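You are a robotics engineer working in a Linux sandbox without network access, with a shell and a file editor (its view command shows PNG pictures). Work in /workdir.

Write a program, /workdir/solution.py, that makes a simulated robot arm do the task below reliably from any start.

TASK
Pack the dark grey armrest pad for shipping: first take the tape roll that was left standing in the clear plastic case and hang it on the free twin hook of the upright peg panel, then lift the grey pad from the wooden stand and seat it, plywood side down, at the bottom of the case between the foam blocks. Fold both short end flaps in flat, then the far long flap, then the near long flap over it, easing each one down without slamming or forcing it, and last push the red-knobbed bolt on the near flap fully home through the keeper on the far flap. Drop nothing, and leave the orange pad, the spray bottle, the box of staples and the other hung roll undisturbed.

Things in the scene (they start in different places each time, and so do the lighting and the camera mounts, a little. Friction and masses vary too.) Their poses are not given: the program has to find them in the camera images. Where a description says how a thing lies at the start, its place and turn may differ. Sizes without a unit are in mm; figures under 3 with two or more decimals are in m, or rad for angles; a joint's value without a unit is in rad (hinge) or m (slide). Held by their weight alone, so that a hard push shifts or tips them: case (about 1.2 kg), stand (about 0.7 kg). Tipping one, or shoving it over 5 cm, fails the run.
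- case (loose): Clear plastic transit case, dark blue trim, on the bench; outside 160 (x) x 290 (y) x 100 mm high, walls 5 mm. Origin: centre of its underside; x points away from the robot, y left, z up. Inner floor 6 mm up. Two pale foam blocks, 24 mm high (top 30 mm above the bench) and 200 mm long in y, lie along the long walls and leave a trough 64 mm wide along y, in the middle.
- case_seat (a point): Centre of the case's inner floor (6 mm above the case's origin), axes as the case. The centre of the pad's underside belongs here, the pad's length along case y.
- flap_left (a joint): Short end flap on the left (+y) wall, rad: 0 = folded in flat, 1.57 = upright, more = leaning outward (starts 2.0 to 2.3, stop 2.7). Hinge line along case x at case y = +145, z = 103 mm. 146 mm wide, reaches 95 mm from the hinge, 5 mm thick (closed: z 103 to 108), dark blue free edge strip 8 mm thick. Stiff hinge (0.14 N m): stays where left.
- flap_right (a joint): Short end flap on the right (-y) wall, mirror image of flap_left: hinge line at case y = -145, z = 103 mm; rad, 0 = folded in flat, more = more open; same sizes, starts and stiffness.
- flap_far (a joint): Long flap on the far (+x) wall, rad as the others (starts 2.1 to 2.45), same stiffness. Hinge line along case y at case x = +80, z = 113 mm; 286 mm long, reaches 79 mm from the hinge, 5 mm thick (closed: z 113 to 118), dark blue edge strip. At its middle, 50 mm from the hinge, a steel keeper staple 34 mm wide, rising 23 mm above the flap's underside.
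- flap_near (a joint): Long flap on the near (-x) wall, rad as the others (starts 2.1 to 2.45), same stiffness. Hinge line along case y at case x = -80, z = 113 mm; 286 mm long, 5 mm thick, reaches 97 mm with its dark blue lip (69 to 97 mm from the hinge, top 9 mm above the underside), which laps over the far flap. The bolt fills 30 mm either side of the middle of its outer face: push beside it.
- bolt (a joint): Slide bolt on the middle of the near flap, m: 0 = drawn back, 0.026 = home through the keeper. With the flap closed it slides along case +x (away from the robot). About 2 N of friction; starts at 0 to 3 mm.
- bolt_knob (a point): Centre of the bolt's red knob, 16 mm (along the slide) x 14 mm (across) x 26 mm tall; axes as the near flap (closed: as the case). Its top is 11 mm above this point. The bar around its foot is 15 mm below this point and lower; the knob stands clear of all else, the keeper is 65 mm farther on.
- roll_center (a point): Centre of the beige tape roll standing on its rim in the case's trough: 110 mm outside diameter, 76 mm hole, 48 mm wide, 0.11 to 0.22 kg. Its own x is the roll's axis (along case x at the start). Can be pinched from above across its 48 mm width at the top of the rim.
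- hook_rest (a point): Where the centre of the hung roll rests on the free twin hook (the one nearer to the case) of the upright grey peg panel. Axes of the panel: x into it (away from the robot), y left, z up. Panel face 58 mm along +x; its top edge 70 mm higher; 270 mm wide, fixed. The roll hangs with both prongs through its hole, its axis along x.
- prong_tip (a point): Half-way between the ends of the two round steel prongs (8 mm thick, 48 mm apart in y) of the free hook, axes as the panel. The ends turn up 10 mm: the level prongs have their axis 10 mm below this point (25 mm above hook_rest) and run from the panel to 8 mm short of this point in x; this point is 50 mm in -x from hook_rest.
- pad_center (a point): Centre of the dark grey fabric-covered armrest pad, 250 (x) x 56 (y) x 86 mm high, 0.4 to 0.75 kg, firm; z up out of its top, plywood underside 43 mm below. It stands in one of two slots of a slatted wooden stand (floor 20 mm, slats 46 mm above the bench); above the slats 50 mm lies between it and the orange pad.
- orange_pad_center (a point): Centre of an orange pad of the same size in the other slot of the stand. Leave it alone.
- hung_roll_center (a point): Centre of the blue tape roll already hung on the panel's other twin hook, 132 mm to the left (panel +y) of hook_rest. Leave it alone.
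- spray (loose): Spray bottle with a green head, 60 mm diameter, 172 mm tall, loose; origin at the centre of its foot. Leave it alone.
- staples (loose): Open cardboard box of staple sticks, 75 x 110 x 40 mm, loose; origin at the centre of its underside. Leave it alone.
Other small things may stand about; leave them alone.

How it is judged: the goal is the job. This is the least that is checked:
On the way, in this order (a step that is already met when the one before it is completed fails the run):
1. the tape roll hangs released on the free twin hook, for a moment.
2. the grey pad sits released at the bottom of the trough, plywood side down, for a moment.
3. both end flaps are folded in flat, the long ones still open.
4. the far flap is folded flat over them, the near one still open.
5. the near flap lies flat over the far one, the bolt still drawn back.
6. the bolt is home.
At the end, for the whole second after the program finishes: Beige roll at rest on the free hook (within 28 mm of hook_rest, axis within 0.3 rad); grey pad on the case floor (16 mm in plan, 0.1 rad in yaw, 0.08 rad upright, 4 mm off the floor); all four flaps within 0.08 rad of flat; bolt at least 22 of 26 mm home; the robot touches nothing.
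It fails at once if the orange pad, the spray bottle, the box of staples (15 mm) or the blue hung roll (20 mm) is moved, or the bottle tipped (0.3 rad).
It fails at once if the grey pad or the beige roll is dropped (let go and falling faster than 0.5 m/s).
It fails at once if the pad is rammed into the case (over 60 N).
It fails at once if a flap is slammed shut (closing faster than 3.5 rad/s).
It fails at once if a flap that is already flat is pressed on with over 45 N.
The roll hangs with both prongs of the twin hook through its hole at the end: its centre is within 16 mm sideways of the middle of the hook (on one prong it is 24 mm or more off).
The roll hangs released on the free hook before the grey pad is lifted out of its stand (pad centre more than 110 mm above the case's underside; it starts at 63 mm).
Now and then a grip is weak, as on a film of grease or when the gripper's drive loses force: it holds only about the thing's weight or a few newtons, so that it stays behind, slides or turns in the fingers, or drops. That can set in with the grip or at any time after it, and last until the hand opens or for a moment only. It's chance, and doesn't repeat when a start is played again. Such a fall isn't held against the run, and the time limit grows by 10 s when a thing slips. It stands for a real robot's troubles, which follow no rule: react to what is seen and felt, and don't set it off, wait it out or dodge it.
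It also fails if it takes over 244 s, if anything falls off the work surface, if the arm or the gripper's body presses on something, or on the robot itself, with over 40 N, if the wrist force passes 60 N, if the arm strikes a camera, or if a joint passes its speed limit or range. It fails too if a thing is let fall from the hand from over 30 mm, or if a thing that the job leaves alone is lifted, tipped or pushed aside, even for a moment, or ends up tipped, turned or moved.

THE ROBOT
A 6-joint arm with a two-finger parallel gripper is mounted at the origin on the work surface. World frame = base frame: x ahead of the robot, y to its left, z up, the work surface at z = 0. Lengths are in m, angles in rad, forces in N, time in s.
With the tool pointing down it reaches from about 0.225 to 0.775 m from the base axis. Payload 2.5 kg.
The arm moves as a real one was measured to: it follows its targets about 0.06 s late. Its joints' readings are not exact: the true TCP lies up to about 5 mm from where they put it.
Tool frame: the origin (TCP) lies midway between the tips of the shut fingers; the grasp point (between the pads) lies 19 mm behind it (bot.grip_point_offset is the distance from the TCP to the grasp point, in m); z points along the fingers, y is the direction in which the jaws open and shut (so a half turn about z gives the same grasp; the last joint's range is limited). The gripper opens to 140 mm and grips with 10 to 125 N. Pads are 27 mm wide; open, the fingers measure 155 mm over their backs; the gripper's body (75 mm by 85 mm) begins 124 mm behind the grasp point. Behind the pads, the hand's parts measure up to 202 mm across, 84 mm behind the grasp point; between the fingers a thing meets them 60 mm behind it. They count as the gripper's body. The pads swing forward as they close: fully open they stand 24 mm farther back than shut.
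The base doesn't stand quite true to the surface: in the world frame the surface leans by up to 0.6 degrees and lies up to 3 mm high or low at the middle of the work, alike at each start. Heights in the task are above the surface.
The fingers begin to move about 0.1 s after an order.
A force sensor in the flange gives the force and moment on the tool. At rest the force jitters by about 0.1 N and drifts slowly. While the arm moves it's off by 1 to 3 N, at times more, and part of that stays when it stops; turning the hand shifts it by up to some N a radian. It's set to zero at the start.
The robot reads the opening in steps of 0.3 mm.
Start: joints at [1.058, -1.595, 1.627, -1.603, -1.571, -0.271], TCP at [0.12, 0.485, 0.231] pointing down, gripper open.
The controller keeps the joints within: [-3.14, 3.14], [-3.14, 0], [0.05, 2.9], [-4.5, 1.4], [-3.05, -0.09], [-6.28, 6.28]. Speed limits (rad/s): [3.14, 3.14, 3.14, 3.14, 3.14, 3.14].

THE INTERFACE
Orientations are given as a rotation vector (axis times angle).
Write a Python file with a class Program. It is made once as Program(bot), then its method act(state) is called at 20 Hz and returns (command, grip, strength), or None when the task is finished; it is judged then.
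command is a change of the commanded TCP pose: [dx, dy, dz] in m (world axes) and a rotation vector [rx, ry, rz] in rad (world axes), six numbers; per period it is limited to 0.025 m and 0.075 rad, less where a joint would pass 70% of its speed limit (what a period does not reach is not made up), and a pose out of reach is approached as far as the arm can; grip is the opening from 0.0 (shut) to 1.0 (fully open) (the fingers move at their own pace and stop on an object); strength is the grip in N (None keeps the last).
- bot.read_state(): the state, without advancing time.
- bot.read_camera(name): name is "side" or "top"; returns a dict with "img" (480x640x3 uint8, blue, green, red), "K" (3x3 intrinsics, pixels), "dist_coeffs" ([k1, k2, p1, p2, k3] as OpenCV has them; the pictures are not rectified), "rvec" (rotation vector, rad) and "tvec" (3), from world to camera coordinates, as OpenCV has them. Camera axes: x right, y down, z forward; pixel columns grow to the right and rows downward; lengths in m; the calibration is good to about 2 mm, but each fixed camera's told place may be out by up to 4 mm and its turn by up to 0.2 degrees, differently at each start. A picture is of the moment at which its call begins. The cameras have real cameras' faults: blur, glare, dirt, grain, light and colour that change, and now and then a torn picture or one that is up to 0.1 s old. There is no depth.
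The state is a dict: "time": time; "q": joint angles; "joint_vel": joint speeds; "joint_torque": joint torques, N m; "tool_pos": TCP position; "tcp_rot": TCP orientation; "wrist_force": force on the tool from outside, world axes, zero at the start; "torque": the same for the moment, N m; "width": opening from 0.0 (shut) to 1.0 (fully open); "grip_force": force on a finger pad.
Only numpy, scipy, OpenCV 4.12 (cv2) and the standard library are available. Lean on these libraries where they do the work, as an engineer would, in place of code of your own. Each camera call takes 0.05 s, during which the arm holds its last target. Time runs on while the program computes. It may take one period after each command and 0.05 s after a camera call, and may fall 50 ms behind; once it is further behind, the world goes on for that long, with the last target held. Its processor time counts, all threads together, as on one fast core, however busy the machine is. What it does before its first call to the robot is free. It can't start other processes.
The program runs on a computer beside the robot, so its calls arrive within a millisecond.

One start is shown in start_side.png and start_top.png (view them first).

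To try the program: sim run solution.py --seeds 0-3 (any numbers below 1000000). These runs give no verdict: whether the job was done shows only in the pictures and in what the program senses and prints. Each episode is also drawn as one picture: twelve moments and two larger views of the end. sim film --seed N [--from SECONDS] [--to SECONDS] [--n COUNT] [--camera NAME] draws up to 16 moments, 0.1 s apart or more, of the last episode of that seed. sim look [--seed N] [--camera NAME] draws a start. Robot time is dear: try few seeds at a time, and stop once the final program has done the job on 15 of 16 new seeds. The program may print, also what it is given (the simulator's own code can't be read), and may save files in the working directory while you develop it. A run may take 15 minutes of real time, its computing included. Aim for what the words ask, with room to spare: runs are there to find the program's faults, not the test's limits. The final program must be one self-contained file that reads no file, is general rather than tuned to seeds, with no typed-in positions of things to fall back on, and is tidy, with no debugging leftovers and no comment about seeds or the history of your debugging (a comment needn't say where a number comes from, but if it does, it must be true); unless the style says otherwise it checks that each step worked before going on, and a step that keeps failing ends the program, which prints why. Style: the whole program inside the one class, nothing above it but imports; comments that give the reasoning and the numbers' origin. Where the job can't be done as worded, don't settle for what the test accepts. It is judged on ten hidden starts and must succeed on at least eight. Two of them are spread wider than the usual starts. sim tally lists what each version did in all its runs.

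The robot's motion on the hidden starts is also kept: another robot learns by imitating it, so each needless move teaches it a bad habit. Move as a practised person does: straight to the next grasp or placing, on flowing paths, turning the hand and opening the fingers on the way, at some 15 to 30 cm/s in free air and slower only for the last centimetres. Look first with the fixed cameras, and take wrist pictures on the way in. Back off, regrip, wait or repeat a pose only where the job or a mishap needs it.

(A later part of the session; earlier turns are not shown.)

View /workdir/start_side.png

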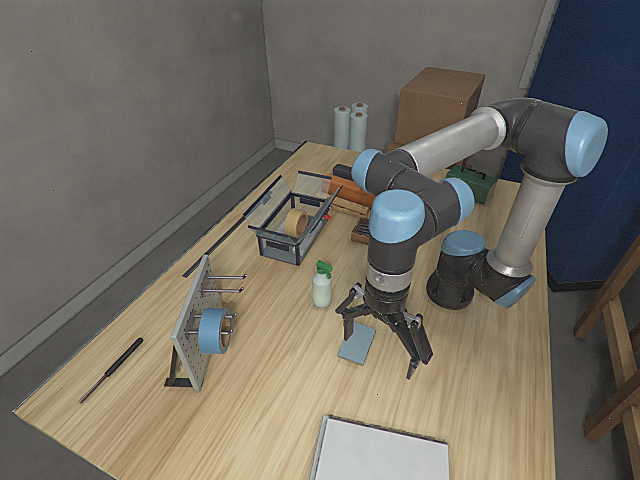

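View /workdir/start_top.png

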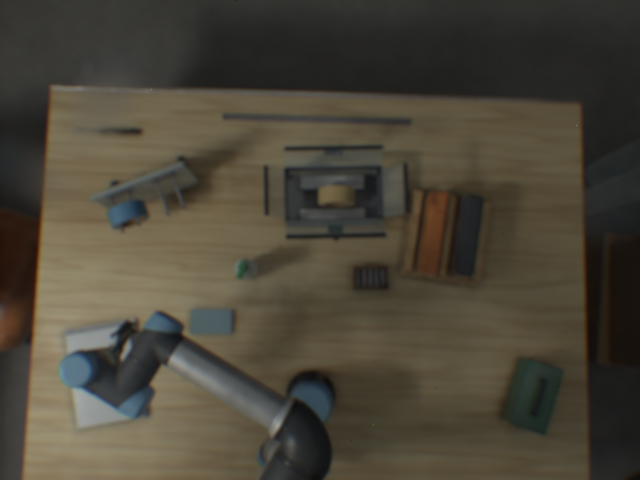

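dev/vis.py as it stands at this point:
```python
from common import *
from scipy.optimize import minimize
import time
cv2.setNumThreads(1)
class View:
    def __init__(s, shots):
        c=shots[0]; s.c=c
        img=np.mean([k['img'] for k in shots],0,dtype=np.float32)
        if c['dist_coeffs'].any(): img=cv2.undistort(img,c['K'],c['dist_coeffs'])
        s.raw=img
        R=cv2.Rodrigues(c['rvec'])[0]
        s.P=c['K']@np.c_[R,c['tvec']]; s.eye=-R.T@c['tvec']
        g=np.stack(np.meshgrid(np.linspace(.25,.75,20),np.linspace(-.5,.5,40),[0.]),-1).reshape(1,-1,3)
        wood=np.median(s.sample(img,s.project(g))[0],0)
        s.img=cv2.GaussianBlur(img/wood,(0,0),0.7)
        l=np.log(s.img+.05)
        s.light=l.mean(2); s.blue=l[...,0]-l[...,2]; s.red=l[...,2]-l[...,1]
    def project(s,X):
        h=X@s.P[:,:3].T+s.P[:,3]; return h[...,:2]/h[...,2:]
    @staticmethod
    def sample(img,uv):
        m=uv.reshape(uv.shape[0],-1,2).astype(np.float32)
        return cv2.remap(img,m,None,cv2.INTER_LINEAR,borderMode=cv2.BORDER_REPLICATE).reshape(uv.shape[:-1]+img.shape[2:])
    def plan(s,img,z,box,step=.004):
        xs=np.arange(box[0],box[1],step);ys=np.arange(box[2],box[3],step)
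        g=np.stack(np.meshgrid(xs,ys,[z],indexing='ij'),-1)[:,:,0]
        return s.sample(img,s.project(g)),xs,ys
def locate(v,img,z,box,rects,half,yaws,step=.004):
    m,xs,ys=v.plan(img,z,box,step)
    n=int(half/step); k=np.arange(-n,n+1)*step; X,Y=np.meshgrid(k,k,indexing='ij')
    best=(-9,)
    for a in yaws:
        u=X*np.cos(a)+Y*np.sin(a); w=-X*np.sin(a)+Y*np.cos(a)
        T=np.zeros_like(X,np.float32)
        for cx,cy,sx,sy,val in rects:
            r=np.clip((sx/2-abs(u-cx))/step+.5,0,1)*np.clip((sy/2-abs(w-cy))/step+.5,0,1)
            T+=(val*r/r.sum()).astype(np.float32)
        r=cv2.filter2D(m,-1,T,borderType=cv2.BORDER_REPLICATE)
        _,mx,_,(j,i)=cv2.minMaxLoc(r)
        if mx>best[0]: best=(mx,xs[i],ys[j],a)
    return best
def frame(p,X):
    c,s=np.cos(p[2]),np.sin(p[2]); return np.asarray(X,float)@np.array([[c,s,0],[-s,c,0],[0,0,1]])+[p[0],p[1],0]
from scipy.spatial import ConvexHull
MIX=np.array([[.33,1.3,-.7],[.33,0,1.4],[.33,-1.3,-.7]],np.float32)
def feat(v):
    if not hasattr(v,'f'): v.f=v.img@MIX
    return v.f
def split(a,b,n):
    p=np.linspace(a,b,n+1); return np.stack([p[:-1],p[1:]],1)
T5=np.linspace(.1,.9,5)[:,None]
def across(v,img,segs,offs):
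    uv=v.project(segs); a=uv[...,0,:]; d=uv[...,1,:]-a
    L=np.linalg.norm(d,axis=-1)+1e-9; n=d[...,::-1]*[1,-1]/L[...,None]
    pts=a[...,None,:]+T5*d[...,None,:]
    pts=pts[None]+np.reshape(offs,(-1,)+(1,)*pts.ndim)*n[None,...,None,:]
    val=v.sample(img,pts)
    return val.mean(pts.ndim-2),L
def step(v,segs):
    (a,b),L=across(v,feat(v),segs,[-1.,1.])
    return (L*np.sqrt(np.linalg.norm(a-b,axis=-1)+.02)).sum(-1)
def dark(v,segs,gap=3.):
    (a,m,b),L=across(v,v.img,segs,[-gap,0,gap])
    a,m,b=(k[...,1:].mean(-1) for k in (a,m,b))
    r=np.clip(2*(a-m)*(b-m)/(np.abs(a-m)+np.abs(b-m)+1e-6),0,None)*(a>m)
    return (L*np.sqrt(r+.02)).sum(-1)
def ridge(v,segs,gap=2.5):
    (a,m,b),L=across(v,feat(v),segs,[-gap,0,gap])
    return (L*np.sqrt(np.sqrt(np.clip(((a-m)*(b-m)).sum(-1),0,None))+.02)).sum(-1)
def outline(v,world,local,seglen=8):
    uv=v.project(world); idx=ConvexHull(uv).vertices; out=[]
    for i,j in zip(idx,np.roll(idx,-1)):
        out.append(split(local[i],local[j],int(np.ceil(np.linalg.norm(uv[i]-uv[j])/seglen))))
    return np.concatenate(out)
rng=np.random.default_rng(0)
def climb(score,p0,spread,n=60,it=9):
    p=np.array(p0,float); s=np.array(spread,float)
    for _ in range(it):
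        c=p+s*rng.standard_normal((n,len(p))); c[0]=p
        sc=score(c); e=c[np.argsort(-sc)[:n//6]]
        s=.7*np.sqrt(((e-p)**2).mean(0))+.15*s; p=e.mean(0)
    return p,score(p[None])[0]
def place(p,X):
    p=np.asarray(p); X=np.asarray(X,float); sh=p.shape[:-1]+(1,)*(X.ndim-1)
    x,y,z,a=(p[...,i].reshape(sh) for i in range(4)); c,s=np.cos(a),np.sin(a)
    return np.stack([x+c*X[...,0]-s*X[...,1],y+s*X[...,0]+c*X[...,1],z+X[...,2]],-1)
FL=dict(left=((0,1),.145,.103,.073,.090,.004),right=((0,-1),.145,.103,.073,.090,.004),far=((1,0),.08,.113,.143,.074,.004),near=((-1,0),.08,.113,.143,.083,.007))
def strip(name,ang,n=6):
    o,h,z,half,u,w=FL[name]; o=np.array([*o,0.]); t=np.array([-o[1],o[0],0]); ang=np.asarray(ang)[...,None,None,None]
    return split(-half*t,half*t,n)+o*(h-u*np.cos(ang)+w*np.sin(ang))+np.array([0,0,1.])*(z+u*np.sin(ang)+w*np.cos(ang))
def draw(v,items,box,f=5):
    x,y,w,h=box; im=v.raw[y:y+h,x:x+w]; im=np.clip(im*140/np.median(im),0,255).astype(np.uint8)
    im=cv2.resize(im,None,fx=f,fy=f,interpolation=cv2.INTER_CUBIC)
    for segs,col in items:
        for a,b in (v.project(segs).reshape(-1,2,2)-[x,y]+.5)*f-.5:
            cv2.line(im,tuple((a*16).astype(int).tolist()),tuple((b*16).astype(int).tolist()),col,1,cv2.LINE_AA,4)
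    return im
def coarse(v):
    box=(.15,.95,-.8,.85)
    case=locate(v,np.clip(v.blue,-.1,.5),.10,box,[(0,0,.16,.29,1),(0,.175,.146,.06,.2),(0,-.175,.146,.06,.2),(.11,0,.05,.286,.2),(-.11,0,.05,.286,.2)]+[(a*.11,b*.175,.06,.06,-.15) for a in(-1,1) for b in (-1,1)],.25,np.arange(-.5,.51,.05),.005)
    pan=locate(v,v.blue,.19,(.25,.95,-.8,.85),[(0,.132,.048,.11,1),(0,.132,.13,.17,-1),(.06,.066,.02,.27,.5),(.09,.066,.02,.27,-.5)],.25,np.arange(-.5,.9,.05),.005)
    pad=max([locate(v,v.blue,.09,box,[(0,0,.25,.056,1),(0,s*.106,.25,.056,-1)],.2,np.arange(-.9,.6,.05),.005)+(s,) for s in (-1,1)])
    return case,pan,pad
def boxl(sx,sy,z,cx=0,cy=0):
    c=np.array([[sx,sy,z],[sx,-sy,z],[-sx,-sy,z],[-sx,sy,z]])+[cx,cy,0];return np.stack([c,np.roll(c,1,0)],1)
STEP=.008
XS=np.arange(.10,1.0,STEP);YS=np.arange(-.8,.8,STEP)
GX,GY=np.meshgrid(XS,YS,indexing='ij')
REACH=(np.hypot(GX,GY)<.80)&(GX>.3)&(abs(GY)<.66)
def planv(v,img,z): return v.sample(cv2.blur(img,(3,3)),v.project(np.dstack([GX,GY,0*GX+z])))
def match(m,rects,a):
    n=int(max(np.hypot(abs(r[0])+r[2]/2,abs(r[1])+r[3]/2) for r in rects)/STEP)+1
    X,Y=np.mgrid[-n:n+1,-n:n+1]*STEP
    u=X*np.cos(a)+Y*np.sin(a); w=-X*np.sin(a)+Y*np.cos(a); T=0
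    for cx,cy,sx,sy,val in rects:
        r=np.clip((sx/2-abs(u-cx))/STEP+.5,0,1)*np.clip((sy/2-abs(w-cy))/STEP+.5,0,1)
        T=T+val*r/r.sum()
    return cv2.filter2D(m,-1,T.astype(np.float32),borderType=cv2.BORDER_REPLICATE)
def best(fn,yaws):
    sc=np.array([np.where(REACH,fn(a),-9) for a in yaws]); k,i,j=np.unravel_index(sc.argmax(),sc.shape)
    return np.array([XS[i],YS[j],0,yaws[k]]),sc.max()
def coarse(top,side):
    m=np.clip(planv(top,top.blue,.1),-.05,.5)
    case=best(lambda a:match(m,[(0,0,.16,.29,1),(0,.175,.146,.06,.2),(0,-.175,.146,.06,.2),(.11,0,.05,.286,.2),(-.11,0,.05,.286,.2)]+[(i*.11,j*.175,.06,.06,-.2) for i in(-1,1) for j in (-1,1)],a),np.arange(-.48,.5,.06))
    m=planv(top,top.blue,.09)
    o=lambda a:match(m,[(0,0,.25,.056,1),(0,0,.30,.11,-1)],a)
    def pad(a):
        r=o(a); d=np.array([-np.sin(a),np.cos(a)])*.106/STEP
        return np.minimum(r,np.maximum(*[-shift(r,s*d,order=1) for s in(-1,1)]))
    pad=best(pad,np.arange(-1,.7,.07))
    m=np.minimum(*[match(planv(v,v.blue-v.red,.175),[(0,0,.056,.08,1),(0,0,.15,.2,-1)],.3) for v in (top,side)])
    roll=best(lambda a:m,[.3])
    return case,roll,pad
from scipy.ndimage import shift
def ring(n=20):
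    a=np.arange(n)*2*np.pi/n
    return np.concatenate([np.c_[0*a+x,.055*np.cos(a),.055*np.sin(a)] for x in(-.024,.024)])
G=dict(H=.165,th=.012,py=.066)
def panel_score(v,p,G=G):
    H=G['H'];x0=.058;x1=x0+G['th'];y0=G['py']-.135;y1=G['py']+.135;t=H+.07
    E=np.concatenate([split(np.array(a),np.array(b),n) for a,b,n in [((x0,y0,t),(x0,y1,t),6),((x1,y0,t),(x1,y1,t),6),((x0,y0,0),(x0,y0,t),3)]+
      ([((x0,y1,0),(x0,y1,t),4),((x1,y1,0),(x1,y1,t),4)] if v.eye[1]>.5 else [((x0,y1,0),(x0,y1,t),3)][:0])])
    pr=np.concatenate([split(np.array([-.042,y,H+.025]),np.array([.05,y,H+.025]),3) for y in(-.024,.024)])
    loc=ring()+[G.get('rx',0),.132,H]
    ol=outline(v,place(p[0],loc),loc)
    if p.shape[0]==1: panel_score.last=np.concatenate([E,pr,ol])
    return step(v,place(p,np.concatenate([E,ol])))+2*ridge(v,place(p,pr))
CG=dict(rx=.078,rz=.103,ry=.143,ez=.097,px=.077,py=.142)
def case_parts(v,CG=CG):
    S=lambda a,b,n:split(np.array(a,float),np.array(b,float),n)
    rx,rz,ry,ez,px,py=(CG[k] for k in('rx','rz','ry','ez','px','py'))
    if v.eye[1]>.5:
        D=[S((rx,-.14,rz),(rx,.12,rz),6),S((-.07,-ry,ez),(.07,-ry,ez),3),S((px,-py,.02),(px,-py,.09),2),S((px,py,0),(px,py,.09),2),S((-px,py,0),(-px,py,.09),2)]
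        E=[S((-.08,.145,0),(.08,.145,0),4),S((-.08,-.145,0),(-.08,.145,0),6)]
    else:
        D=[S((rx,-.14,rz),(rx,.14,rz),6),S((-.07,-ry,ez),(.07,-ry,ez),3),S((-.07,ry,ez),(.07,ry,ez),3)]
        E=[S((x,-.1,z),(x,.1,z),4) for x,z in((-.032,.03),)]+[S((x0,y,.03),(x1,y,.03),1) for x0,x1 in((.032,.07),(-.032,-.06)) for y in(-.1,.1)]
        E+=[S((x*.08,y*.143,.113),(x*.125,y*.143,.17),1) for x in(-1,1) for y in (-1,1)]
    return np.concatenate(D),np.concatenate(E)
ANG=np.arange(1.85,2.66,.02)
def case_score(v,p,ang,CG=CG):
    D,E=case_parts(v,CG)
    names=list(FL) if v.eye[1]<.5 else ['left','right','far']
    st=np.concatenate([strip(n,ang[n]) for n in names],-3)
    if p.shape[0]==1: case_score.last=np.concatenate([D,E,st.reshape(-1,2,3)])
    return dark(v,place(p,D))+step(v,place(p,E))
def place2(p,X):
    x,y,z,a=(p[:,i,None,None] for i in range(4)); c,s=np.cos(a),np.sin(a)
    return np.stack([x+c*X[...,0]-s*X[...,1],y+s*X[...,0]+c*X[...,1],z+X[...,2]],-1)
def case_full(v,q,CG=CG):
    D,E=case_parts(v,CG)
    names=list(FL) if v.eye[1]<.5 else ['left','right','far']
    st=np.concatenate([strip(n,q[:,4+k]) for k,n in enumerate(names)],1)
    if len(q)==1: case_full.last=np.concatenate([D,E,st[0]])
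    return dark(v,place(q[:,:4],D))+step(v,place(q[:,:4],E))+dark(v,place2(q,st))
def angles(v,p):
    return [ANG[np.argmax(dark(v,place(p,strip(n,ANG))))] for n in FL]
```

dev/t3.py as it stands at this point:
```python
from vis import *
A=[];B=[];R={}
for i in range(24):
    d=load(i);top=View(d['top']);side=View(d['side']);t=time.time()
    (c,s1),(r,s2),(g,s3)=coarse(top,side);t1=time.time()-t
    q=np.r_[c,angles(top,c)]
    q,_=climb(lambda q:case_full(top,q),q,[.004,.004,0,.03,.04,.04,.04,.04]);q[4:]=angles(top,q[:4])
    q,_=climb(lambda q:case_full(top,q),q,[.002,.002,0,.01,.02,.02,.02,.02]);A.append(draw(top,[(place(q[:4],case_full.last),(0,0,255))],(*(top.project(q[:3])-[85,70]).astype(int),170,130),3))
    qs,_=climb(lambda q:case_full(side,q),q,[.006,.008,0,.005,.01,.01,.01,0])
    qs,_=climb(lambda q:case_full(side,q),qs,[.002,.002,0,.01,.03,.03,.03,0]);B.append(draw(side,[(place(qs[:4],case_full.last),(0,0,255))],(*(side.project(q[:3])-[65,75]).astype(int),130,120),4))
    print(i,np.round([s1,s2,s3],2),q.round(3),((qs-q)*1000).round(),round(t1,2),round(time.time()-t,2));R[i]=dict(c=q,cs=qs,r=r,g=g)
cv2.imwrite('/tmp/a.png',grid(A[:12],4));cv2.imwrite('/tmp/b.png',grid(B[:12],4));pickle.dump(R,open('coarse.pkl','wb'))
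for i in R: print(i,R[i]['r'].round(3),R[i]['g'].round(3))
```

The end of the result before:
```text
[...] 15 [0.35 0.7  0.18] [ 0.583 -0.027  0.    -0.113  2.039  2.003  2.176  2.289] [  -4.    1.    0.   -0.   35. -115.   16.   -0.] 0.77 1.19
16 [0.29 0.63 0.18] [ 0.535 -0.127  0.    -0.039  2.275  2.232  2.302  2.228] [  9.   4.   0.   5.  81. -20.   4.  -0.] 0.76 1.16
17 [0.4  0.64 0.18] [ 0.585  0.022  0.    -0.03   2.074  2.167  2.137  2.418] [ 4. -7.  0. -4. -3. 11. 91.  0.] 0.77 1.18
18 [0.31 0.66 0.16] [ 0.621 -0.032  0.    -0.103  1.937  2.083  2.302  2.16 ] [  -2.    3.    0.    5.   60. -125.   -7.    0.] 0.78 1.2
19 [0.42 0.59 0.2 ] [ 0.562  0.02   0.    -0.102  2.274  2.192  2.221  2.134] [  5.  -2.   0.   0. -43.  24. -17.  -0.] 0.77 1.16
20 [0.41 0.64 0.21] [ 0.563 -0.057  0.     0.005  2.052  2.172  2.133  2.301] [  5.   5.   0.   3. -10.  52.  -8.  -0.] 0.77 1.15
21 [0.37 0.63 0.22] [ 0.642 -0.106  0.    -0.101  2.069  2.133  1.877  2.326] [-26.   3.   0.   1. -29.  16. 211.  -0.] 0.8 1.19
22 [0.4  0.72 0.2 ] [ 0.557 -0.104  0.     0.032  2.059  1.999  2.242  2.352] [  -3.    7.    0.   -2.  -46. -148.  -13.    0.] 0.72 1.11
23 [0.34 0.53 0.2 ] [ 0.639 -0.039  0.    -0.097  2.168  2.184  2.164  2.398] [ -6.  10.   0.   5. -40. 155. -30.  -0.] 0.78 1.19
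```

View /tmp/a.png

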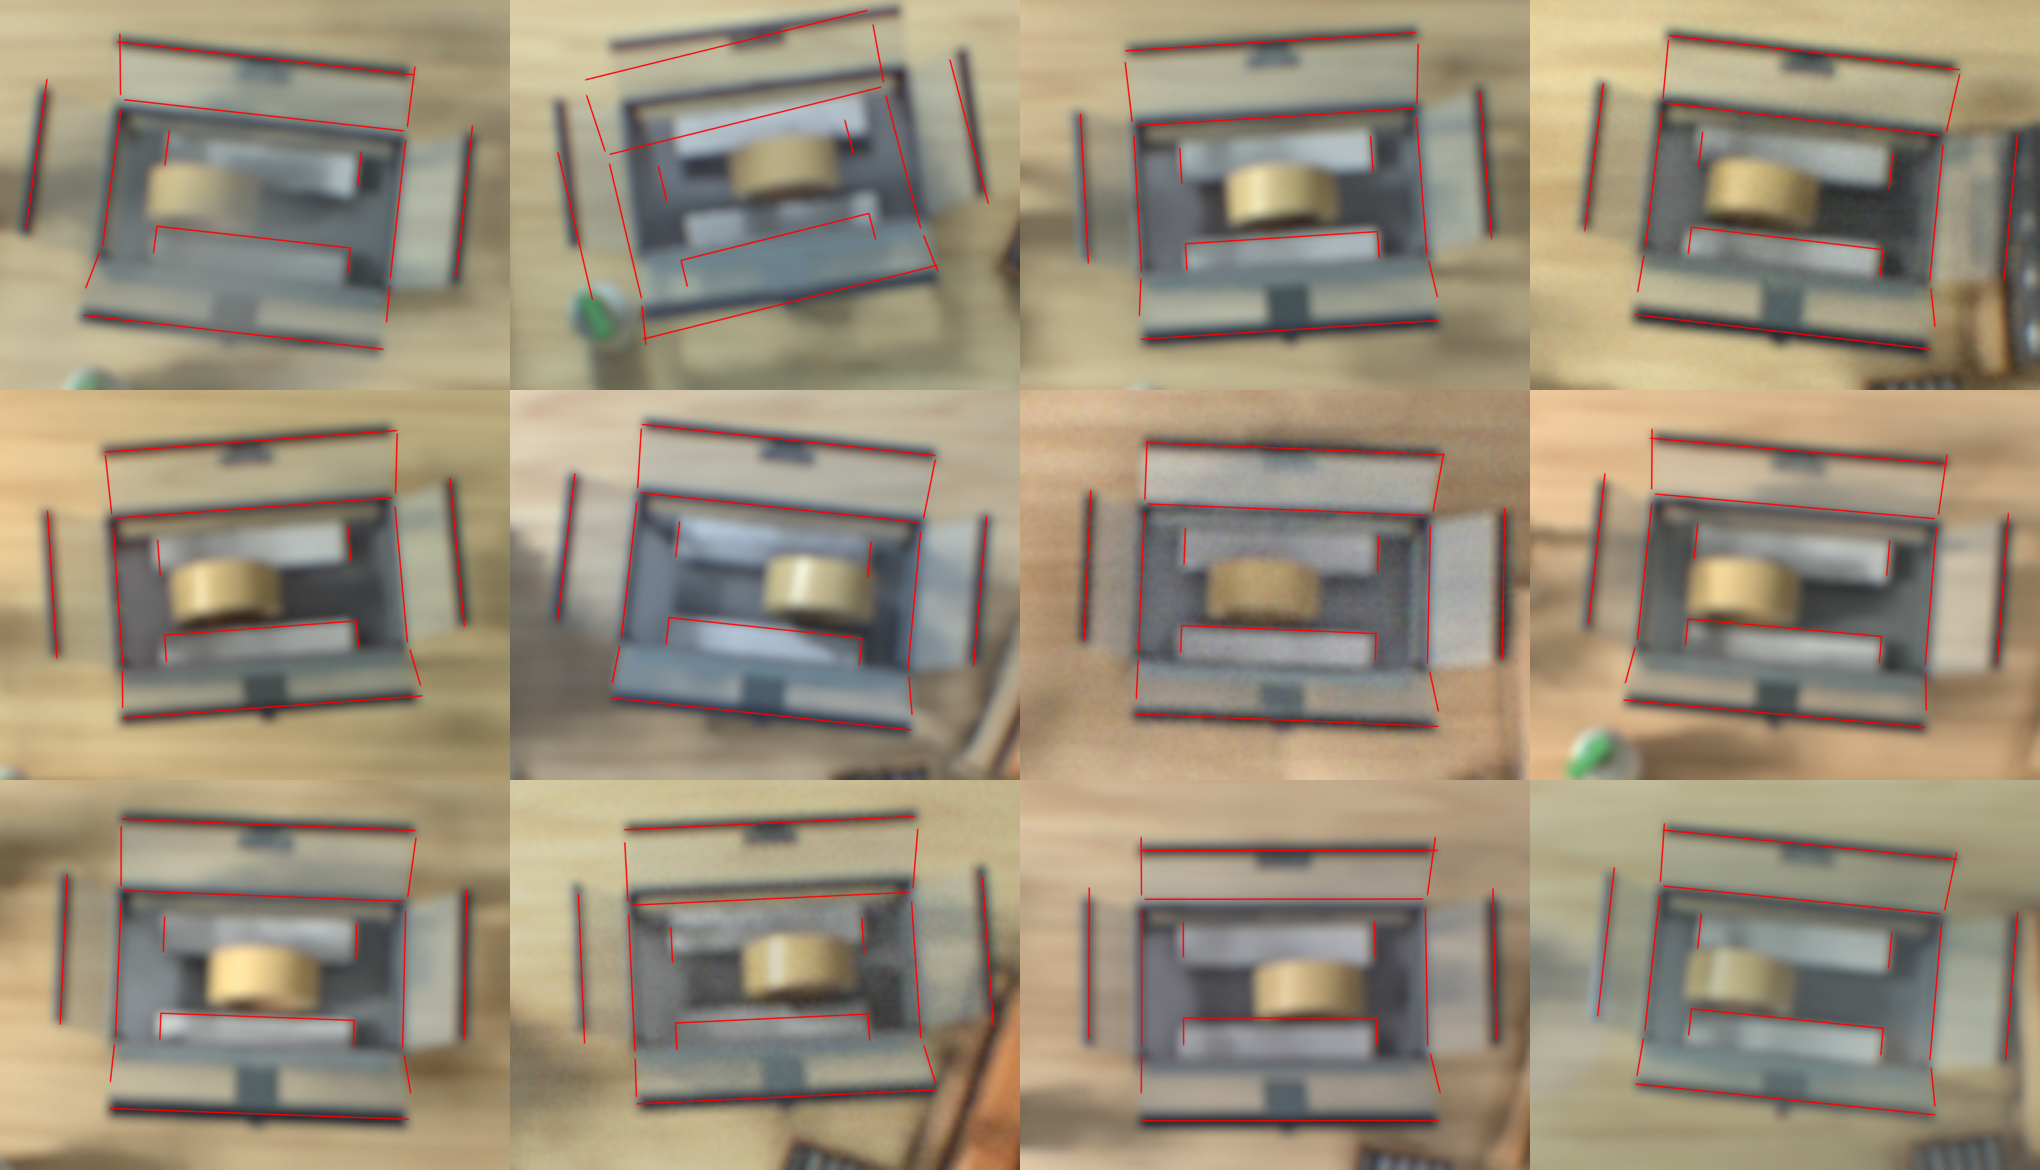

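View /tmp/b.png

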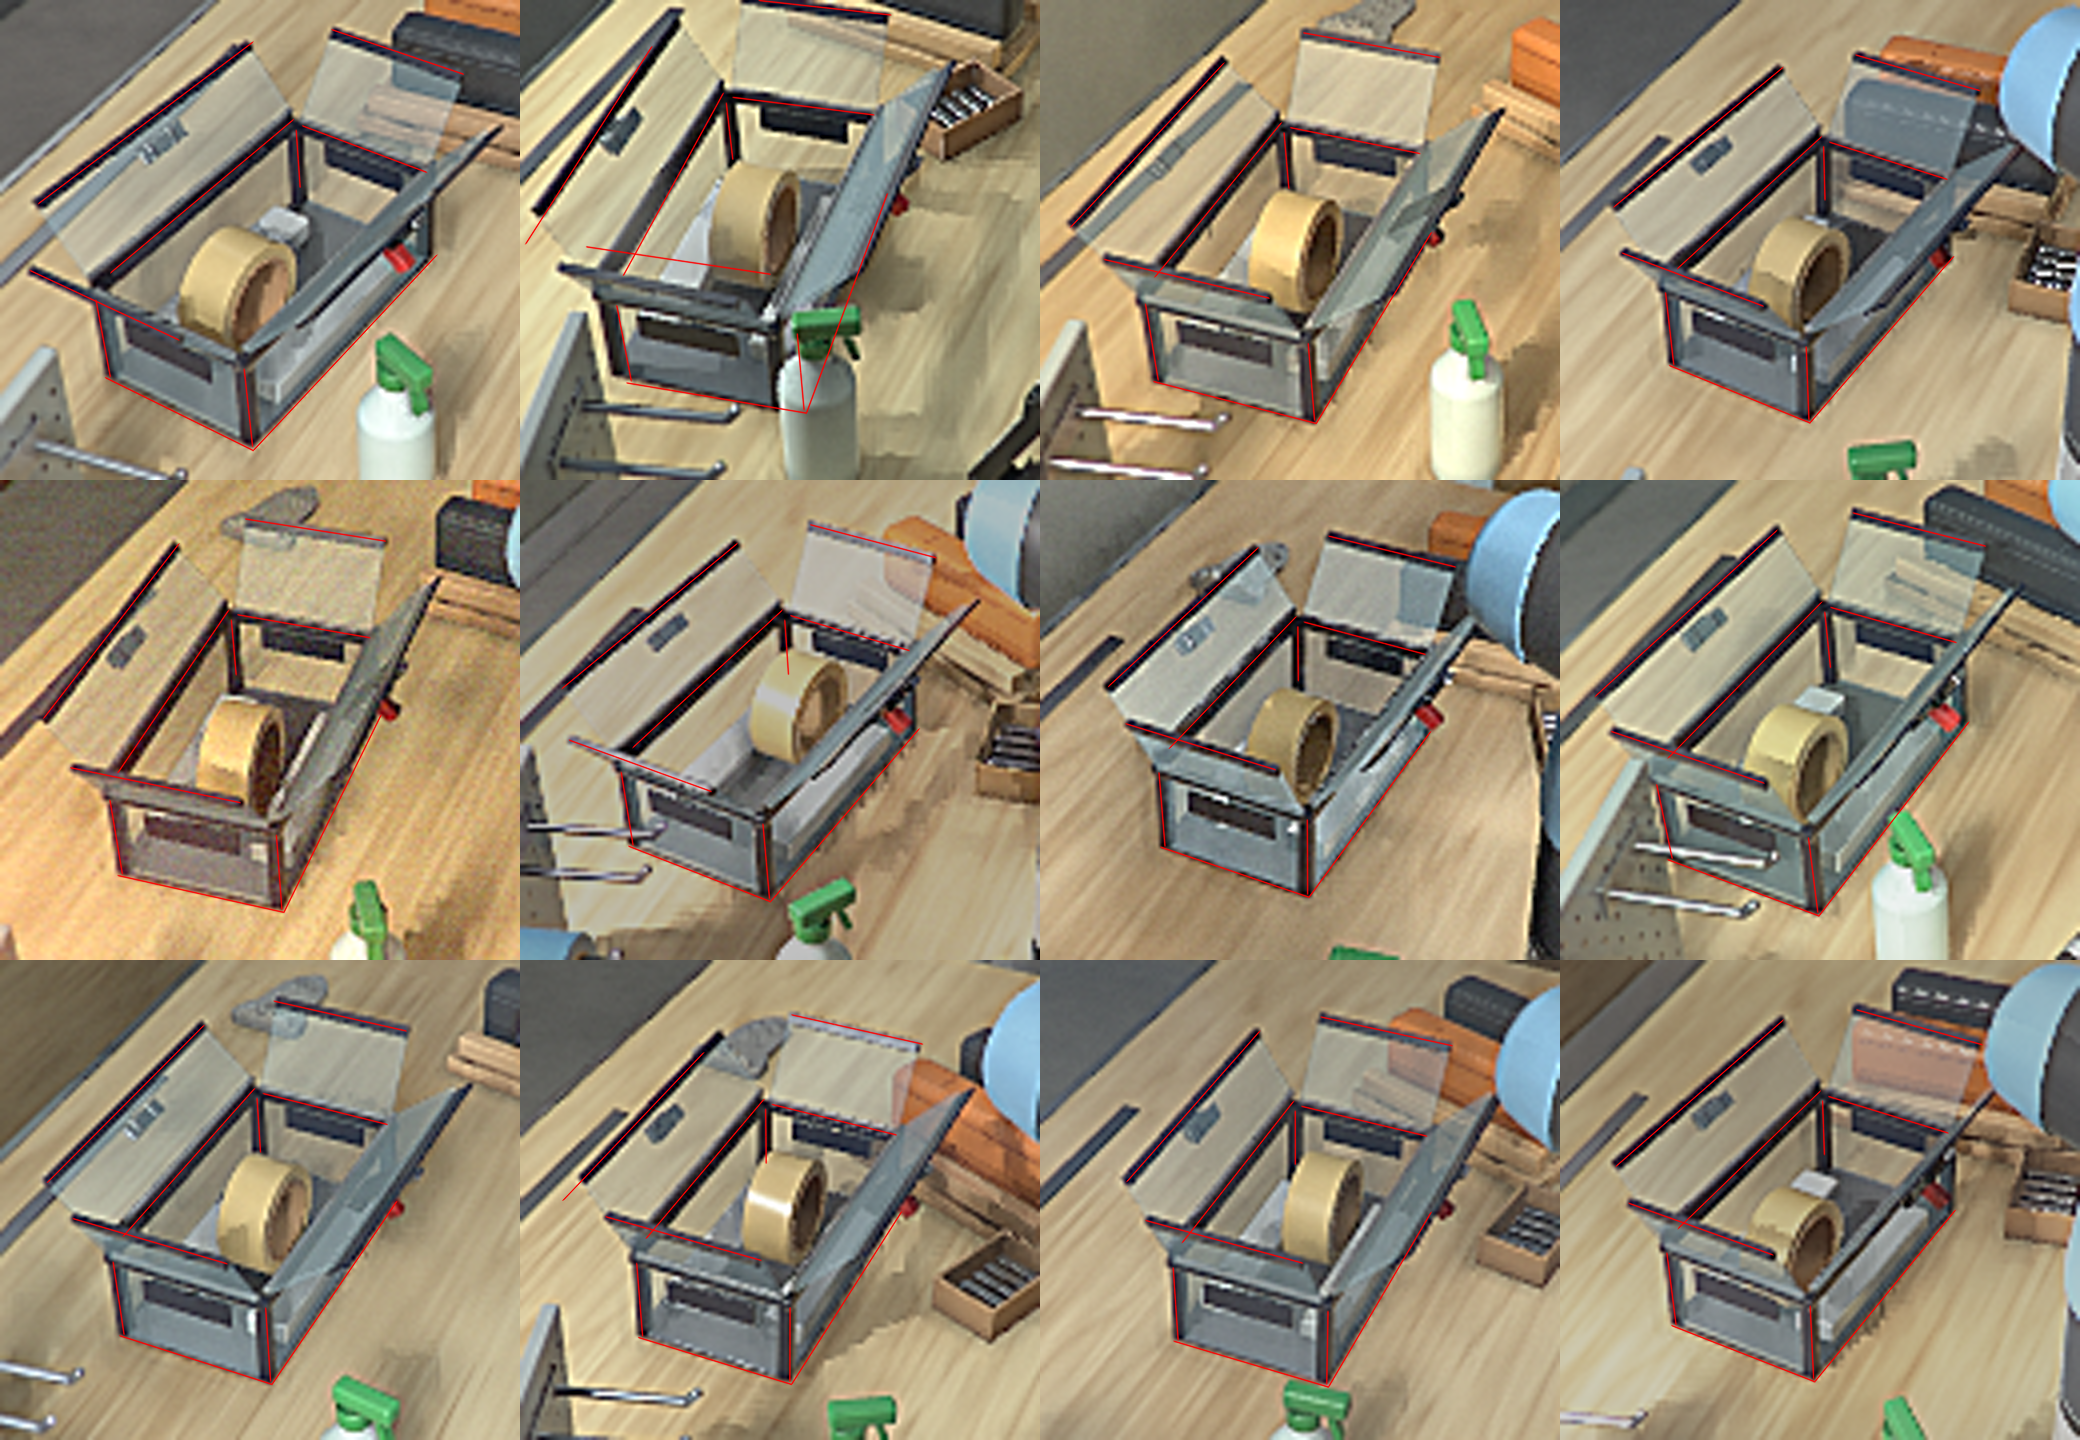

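```bash
cd /workdir/dev; python3 - <<'E'
s=open('vis.py').read()
s=s.replace("[(0,0,.16,.29,1),(0,.175,.146,.06,.2)","[(0,0,.16,.29,1.3),(0,0,.048,.09,-.4),(0,.175,.146,.06,.2)")
s+='''
def grid_search(score,p,**ax):
    idx=[int(k[1:]) for k in ax]; G=np.stack(np.meshgrid(*ax.values()),-1).reshape(-1,len(idx))
    c=np.tile(p,(len(G),1)); c[:,idx]+=G
    return c[np.argmax(score(c))]
def sp(h,s): return np.arange(-h,h+s/2,s)
AN2=np.arange(1.92,2.52,.04)
STR=np.stack([strip(n,AN2,3) for n in FL])
def case_free(v,p):
    D,E=case_parts(v)
    return dark(v,place(p,D))+step(v,place(p,E))+dark(v,place(p,STR)).max(-1).sum(-1)
def case_rigid(v,p):
    D,E=case_parts(v)
    return dark(v,place(p,D))+step(v,place(p,E))
def fit_case(top,side,c):
    c=grid_search(lambda p:case_free(top,p),c,a3=sp(.15,.015))
    c=grid_search(lambda p:case_rigid(top,p),c,a0=sp(.024,.003),a1=sp(.024,.004))
    c=grid_search(lambda p:case_free(top,p),c,a3=sp(.06,.01))
    q=np.r_[c,angles(top,c)]
    q,_=climb(lambda q:case_full(top,q),q,[.002,.002,0,.006,.02,.02,.02,.02])
    qs=grid_search(lambda q:case_full(side,q),q,a0=sp(.018,.003),a1=sp(.02,.004))
    qs,_=climb(lambda q:case_full(side,q),qs,[.002,.003,0,.005,.02,.02,.02,0])
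    return q,qs
def rbox(r=.012,n=4):
    a=np.linspace(0,np.pi/2,n); o=[]
    for sx in(-1,1):
        for sy in(-1,1):
            o+=[(sx*.125,sy*.028,-.043)]+[(sx*.125,sy*(.028-r+r*np.cos(t)),.043-r+r*np.sin(t)) for t in a]
    return np.array(o)
def body(v,p,loc,seglen=8):
    ol=outline(v,place(p[0],loc),loc,seglen); body.last=ol
    return step(v,place(p,ol))
'''
open('vis.py','w').write(s)
E
cat > t3.py <<'E'
from vis import *
A=[];B=[];C=[];D=[];R={}
np.set_printoptions(suppress=True,linewidth=200)
for i in range(24):
    d=load(i);top=View(d['top']);side=View(d['side']);t=time.time()
    (c,s1),(r,s2),(g,s3)=coarse(top,side);t1=time.time()-t
    q,qs=fit_case(top,side,c);t2=time.time()-t
    # roll
    ro=np.r_[place(q[:4],[0,0,.061]),q[3]]
    ro=grid_search(lambda p:body(top,p,ring()),ro,a0=sp(.008,.004),a1=sp(.08,.004))
    ro,_=climb(lambda p:body(top,p,ring()),ro,[.002,.002,0,.02]);ot=body.last
    rs,_=climb(lambda p:body(side,p,ring()),ro+qs[:4]-q[:4],[.002,.003,0,.0]);os_=body.last
    case_full(top,q[None]);A.append(draw(top,[(place(q[:4],case_full.last),(0,0,255)),(place(ro,ot),(0,255,0))],(*(top.project(q[:3])-[85,70]).astype(int),170,130),2))
    case_full(side,qs[None]);B.append(draw(side,[(place(qs[:4],case_full.last),(0,0,255)),(place(rs,os_),(0,255,0))],(*(side.project(q[:3])-[65,75]).astype(int),130,120),2.5))
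    print(i,((c-q[:4])*1000).round(),q.round(3),((qs-q)*1000).round(),'roll',(np.r_[frame([0,0,-q[3]],ro[:3]-q[:3])[:2],ro[3]-q[3],(rs-ro-qs[:4]+q[:4])[:2]]*1000).round(1),round(t1,2),round(t2,2));R[i]=dict(c=q,cs=qs,r=r,g=g)
cv2.imwrite('/tmp/a.png',grid(A,6));cv2.imwrite('/tmp/b.png',grid(B,6));pickle.dump(R,open('coarse.pkl','wb'))
E
OMP_NUM_THREADS=1 python3 t3.py
```

View /tmp/a.png

View /tmp/b.png

```text
0 [ 3.  5.  0. -3.] [ 0.601  0.075  0.    -0.117  2.268  2.247  2.216  2.292] [ -8.   5.   0.  -4. -23.  -6. -11.  -0.] roll [ 5.8 54.3 -9.7 -5.2 -3.2] 0.78 1.02
1 [-17. -11.   0. 243.] [0.565 0.091 0.    0.117 2.077 2.166 1.993 2.395] [ -1. -11.   0. -12.  66.   6.  39.   0.] roll [ -4.7 -11.5  12.1   3.2   4. ] 0.74 1.0
2 [-7.  5.  0. 35.] [0.611 0.011 0.    0.085 2.079 2.103 2.439 2.43 ] [  2.   3.   0.  -5.  11. -27. -12.   0.] roll [  0.5   1.3 -58.   -0.3  -2.6] 0.75 1.0
3 [-3.  8.  0. 41.] [ 0.567 -0.096  0.    -0.101  2.186  2.241  2.239  2.417] [  1.   9.   0.  -0. -27.   2. -63.   0.] roll [  0.5  31.3 -84.1  -0.7   0.1] 0.76 1.0
4 [-9.  8.  0. 93.] [ 0.589 -0.04   0.     0.087  2.219  2.036  2.247  2.204] [  2.  12.   0.  -0. -48.  -1. -21.   0.] roll [ -0.7  33.3 -63.   -1.   -0.9] 0.76 1.03
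5 [-24. -17.   0. 195.] [ 0.572 -0.079  0.    -0.075  2.346  1.977  2.057  2.445] [ -1.   9.   0. -44. -16. -15.   7.   0.] roll [ -3.5 -39.5  -4.    1.4  -7.9] 0.7 0.9
6 [-0. -1.  0. 26.] [ 0.548 -0.143  0.    -0.026  2.051  2.3    2.23   2.222] [  3.  -0.   0.  -9.  31.   1. -60.   0.] roll [  0.9  14.9 -64.1   0.5   9.6] 0.75 1.01
7 [ 4. 12.  0.  1.] [ 0.576  0.012  0.    -0.061  1.993  2.212  2.124  2.197] [  3.   6.   0.  -8. -11. -18.   9.  -0.] roll [ -0.4  47.8 -23.2   0.5  -5.2] 0.77 1.03
8 [-3.  0.  0. 12.] [ 0.599 -0.048  0.    -0.012  2.068  2.076  2.386  2.436] [ -1.  -2.   0.  -2.  14. -32.  -3.  -0.] roll [ -0.1  -4.1 -67.4   0.3  -2.5] 0.74 0.98
9 [-12.  -4.   0.  42.] [ 0.576 -0.116  0.     0.018  2.111  2.129  2.199  2.336] [ -7.  17.   0.   5. -27.  23. -24.   0.] roll [ -0.1 -22.1 -93.   -0.8  -6.7] 0.76 0.99
10 [-3. -9.  0. 33.] [ 0.543 -0.119  0.     0.027  2.078  2.138  2.128  2.29 ] [ -1.  14.   0.  -7. -24.  -0. -40.  -0.] roll [ -0.1 -28.4 -28.4   0.6  -5.6] 0.7 0.94
11 [ 2.  5.  0. 49.] [ 0.538 -0.101  0.    -0.109  1.971  2.323  2.149  2.098] [10.  0.  0. -5. 62. 24.  5.  0.] roll [ -0.6  50.7 -83.6  -0.9   0.7] 0.75 0.93
12 [  -9.  -12.    0. -102.] [ 0.581  0.068  0.    -0.078  2.295  1.994  2.26   2.255] [  2.   3.   0.   2.  96. -17.  11.  -0.] roll [ -1.6 -27.1  11.9   2.1  -6. ] 0.7 0.95
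13 [-8.  9.  0. 58.] [ 0.636  0.023  0.    -0.058  2.081  2.009  2.423  2.343] [ -7.   2.   0.   0.   8. -59.   3.   0.] roll [ -1.6  56.8 -71.5  -2.   -0.9] 0.77 1.03
14 [  5.  -1.   0. -27.] [0.615 0.025 0.    0.087 2.051 2.202 2.354 2.175] [  5.  -0.   0.  -2. -15.  -2. -15.  -0.] roll [ 1.5  9.7 -8.5  0.2 -4. ] 0.75 1.01
15 [-23. -27.   0. 209.] [ 0.595 -0.029  0.     0.031  2.014  1.956  2.236  2.218] [ -9.   3.   0. -33.   2. -22.  -8.   0.] roll [-18.3 -39.6 -11.4   9.9  -1.8] 0.78 1.05
16 [-23. -24.   0. 252.] [ 0.547 -0.144  0.    -0.012  2.622  1.981  1.986  2.439] [ -0.  19.   0. -17. -22. -12. 182.  -0.] roll [-10.9 -37.3   2.    7.6 -18.9] 0.75 1.02
17 [ 1.  3.  0. 32.] [ 0.579  0.021  0.    -0.032  2.091  2.149  2.252  2.331] [  9.  -6.   0.  -3. -18.   1.  -7.   0.] roll [ -1.  -10.  -20.9   0.4  -4.5] 0.77 1.02
18 [-9.  4.  0. 43.] [ 0.621 -0.036  0.    -0.103  1.988  2.028  2.308  2.156] [ -2.   7.   0.   4.  10. -35. -28.   0.] roll [  0.7  11.  -78.5  -1.1  -1.6] 0.72 0.96
19 [-6. 11.  0. 42.] [ 0.562  0.021  0.    -0.102  2.252  2.211  2.227  2.128] [  6.  -3.   0.   0. -17.   8. -26.  -0.] roll [ -0.6  30.  -23.7   1.2  -4.6] 0.79 1.06
20 [ -6. -15.   0.  53.] [ 0.562 -0.057  0.     0.007  2.048  2.192  2.152  2.29 ] [  6.   5.   0.   1.  -6.   2. -18.  -0.] roll [ -0.6 -47.6  -0.5   1.5  -5.7] 0.79 1.05
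21 [ 2.  8.  0. 40.] [ 0.626 -0.104  0.    -0.1    2.054  2.147  2.177  2.1  ] [-11.   2.   0.  -1. -27.  55. -19.   0.] roll [ -0.3  60.8 -99.2  -0.2  -2.8] 0.81 1.07
22 [-0.  1.  0. 27.] [ 0.556 -0.097  0.     0.033  1.969  2.092  2.277  2.332] [ -2.   2.   0.  -0.  31. -28.  -9.  -0.] roll [ -0.8  56.8 -31.5   1.2   0.1] 0.82 1.08
23 [-0.  7.  0. 33.] [ 0.636 -0.039  0.    -0.093  2.176  2.161  2.248  2.339] [ -3.  11.   0.   1. -51.  13. -32.  -0.] roll [  0.5  47.4 -74.    0.1  -5.2] 0.78 1.05
```

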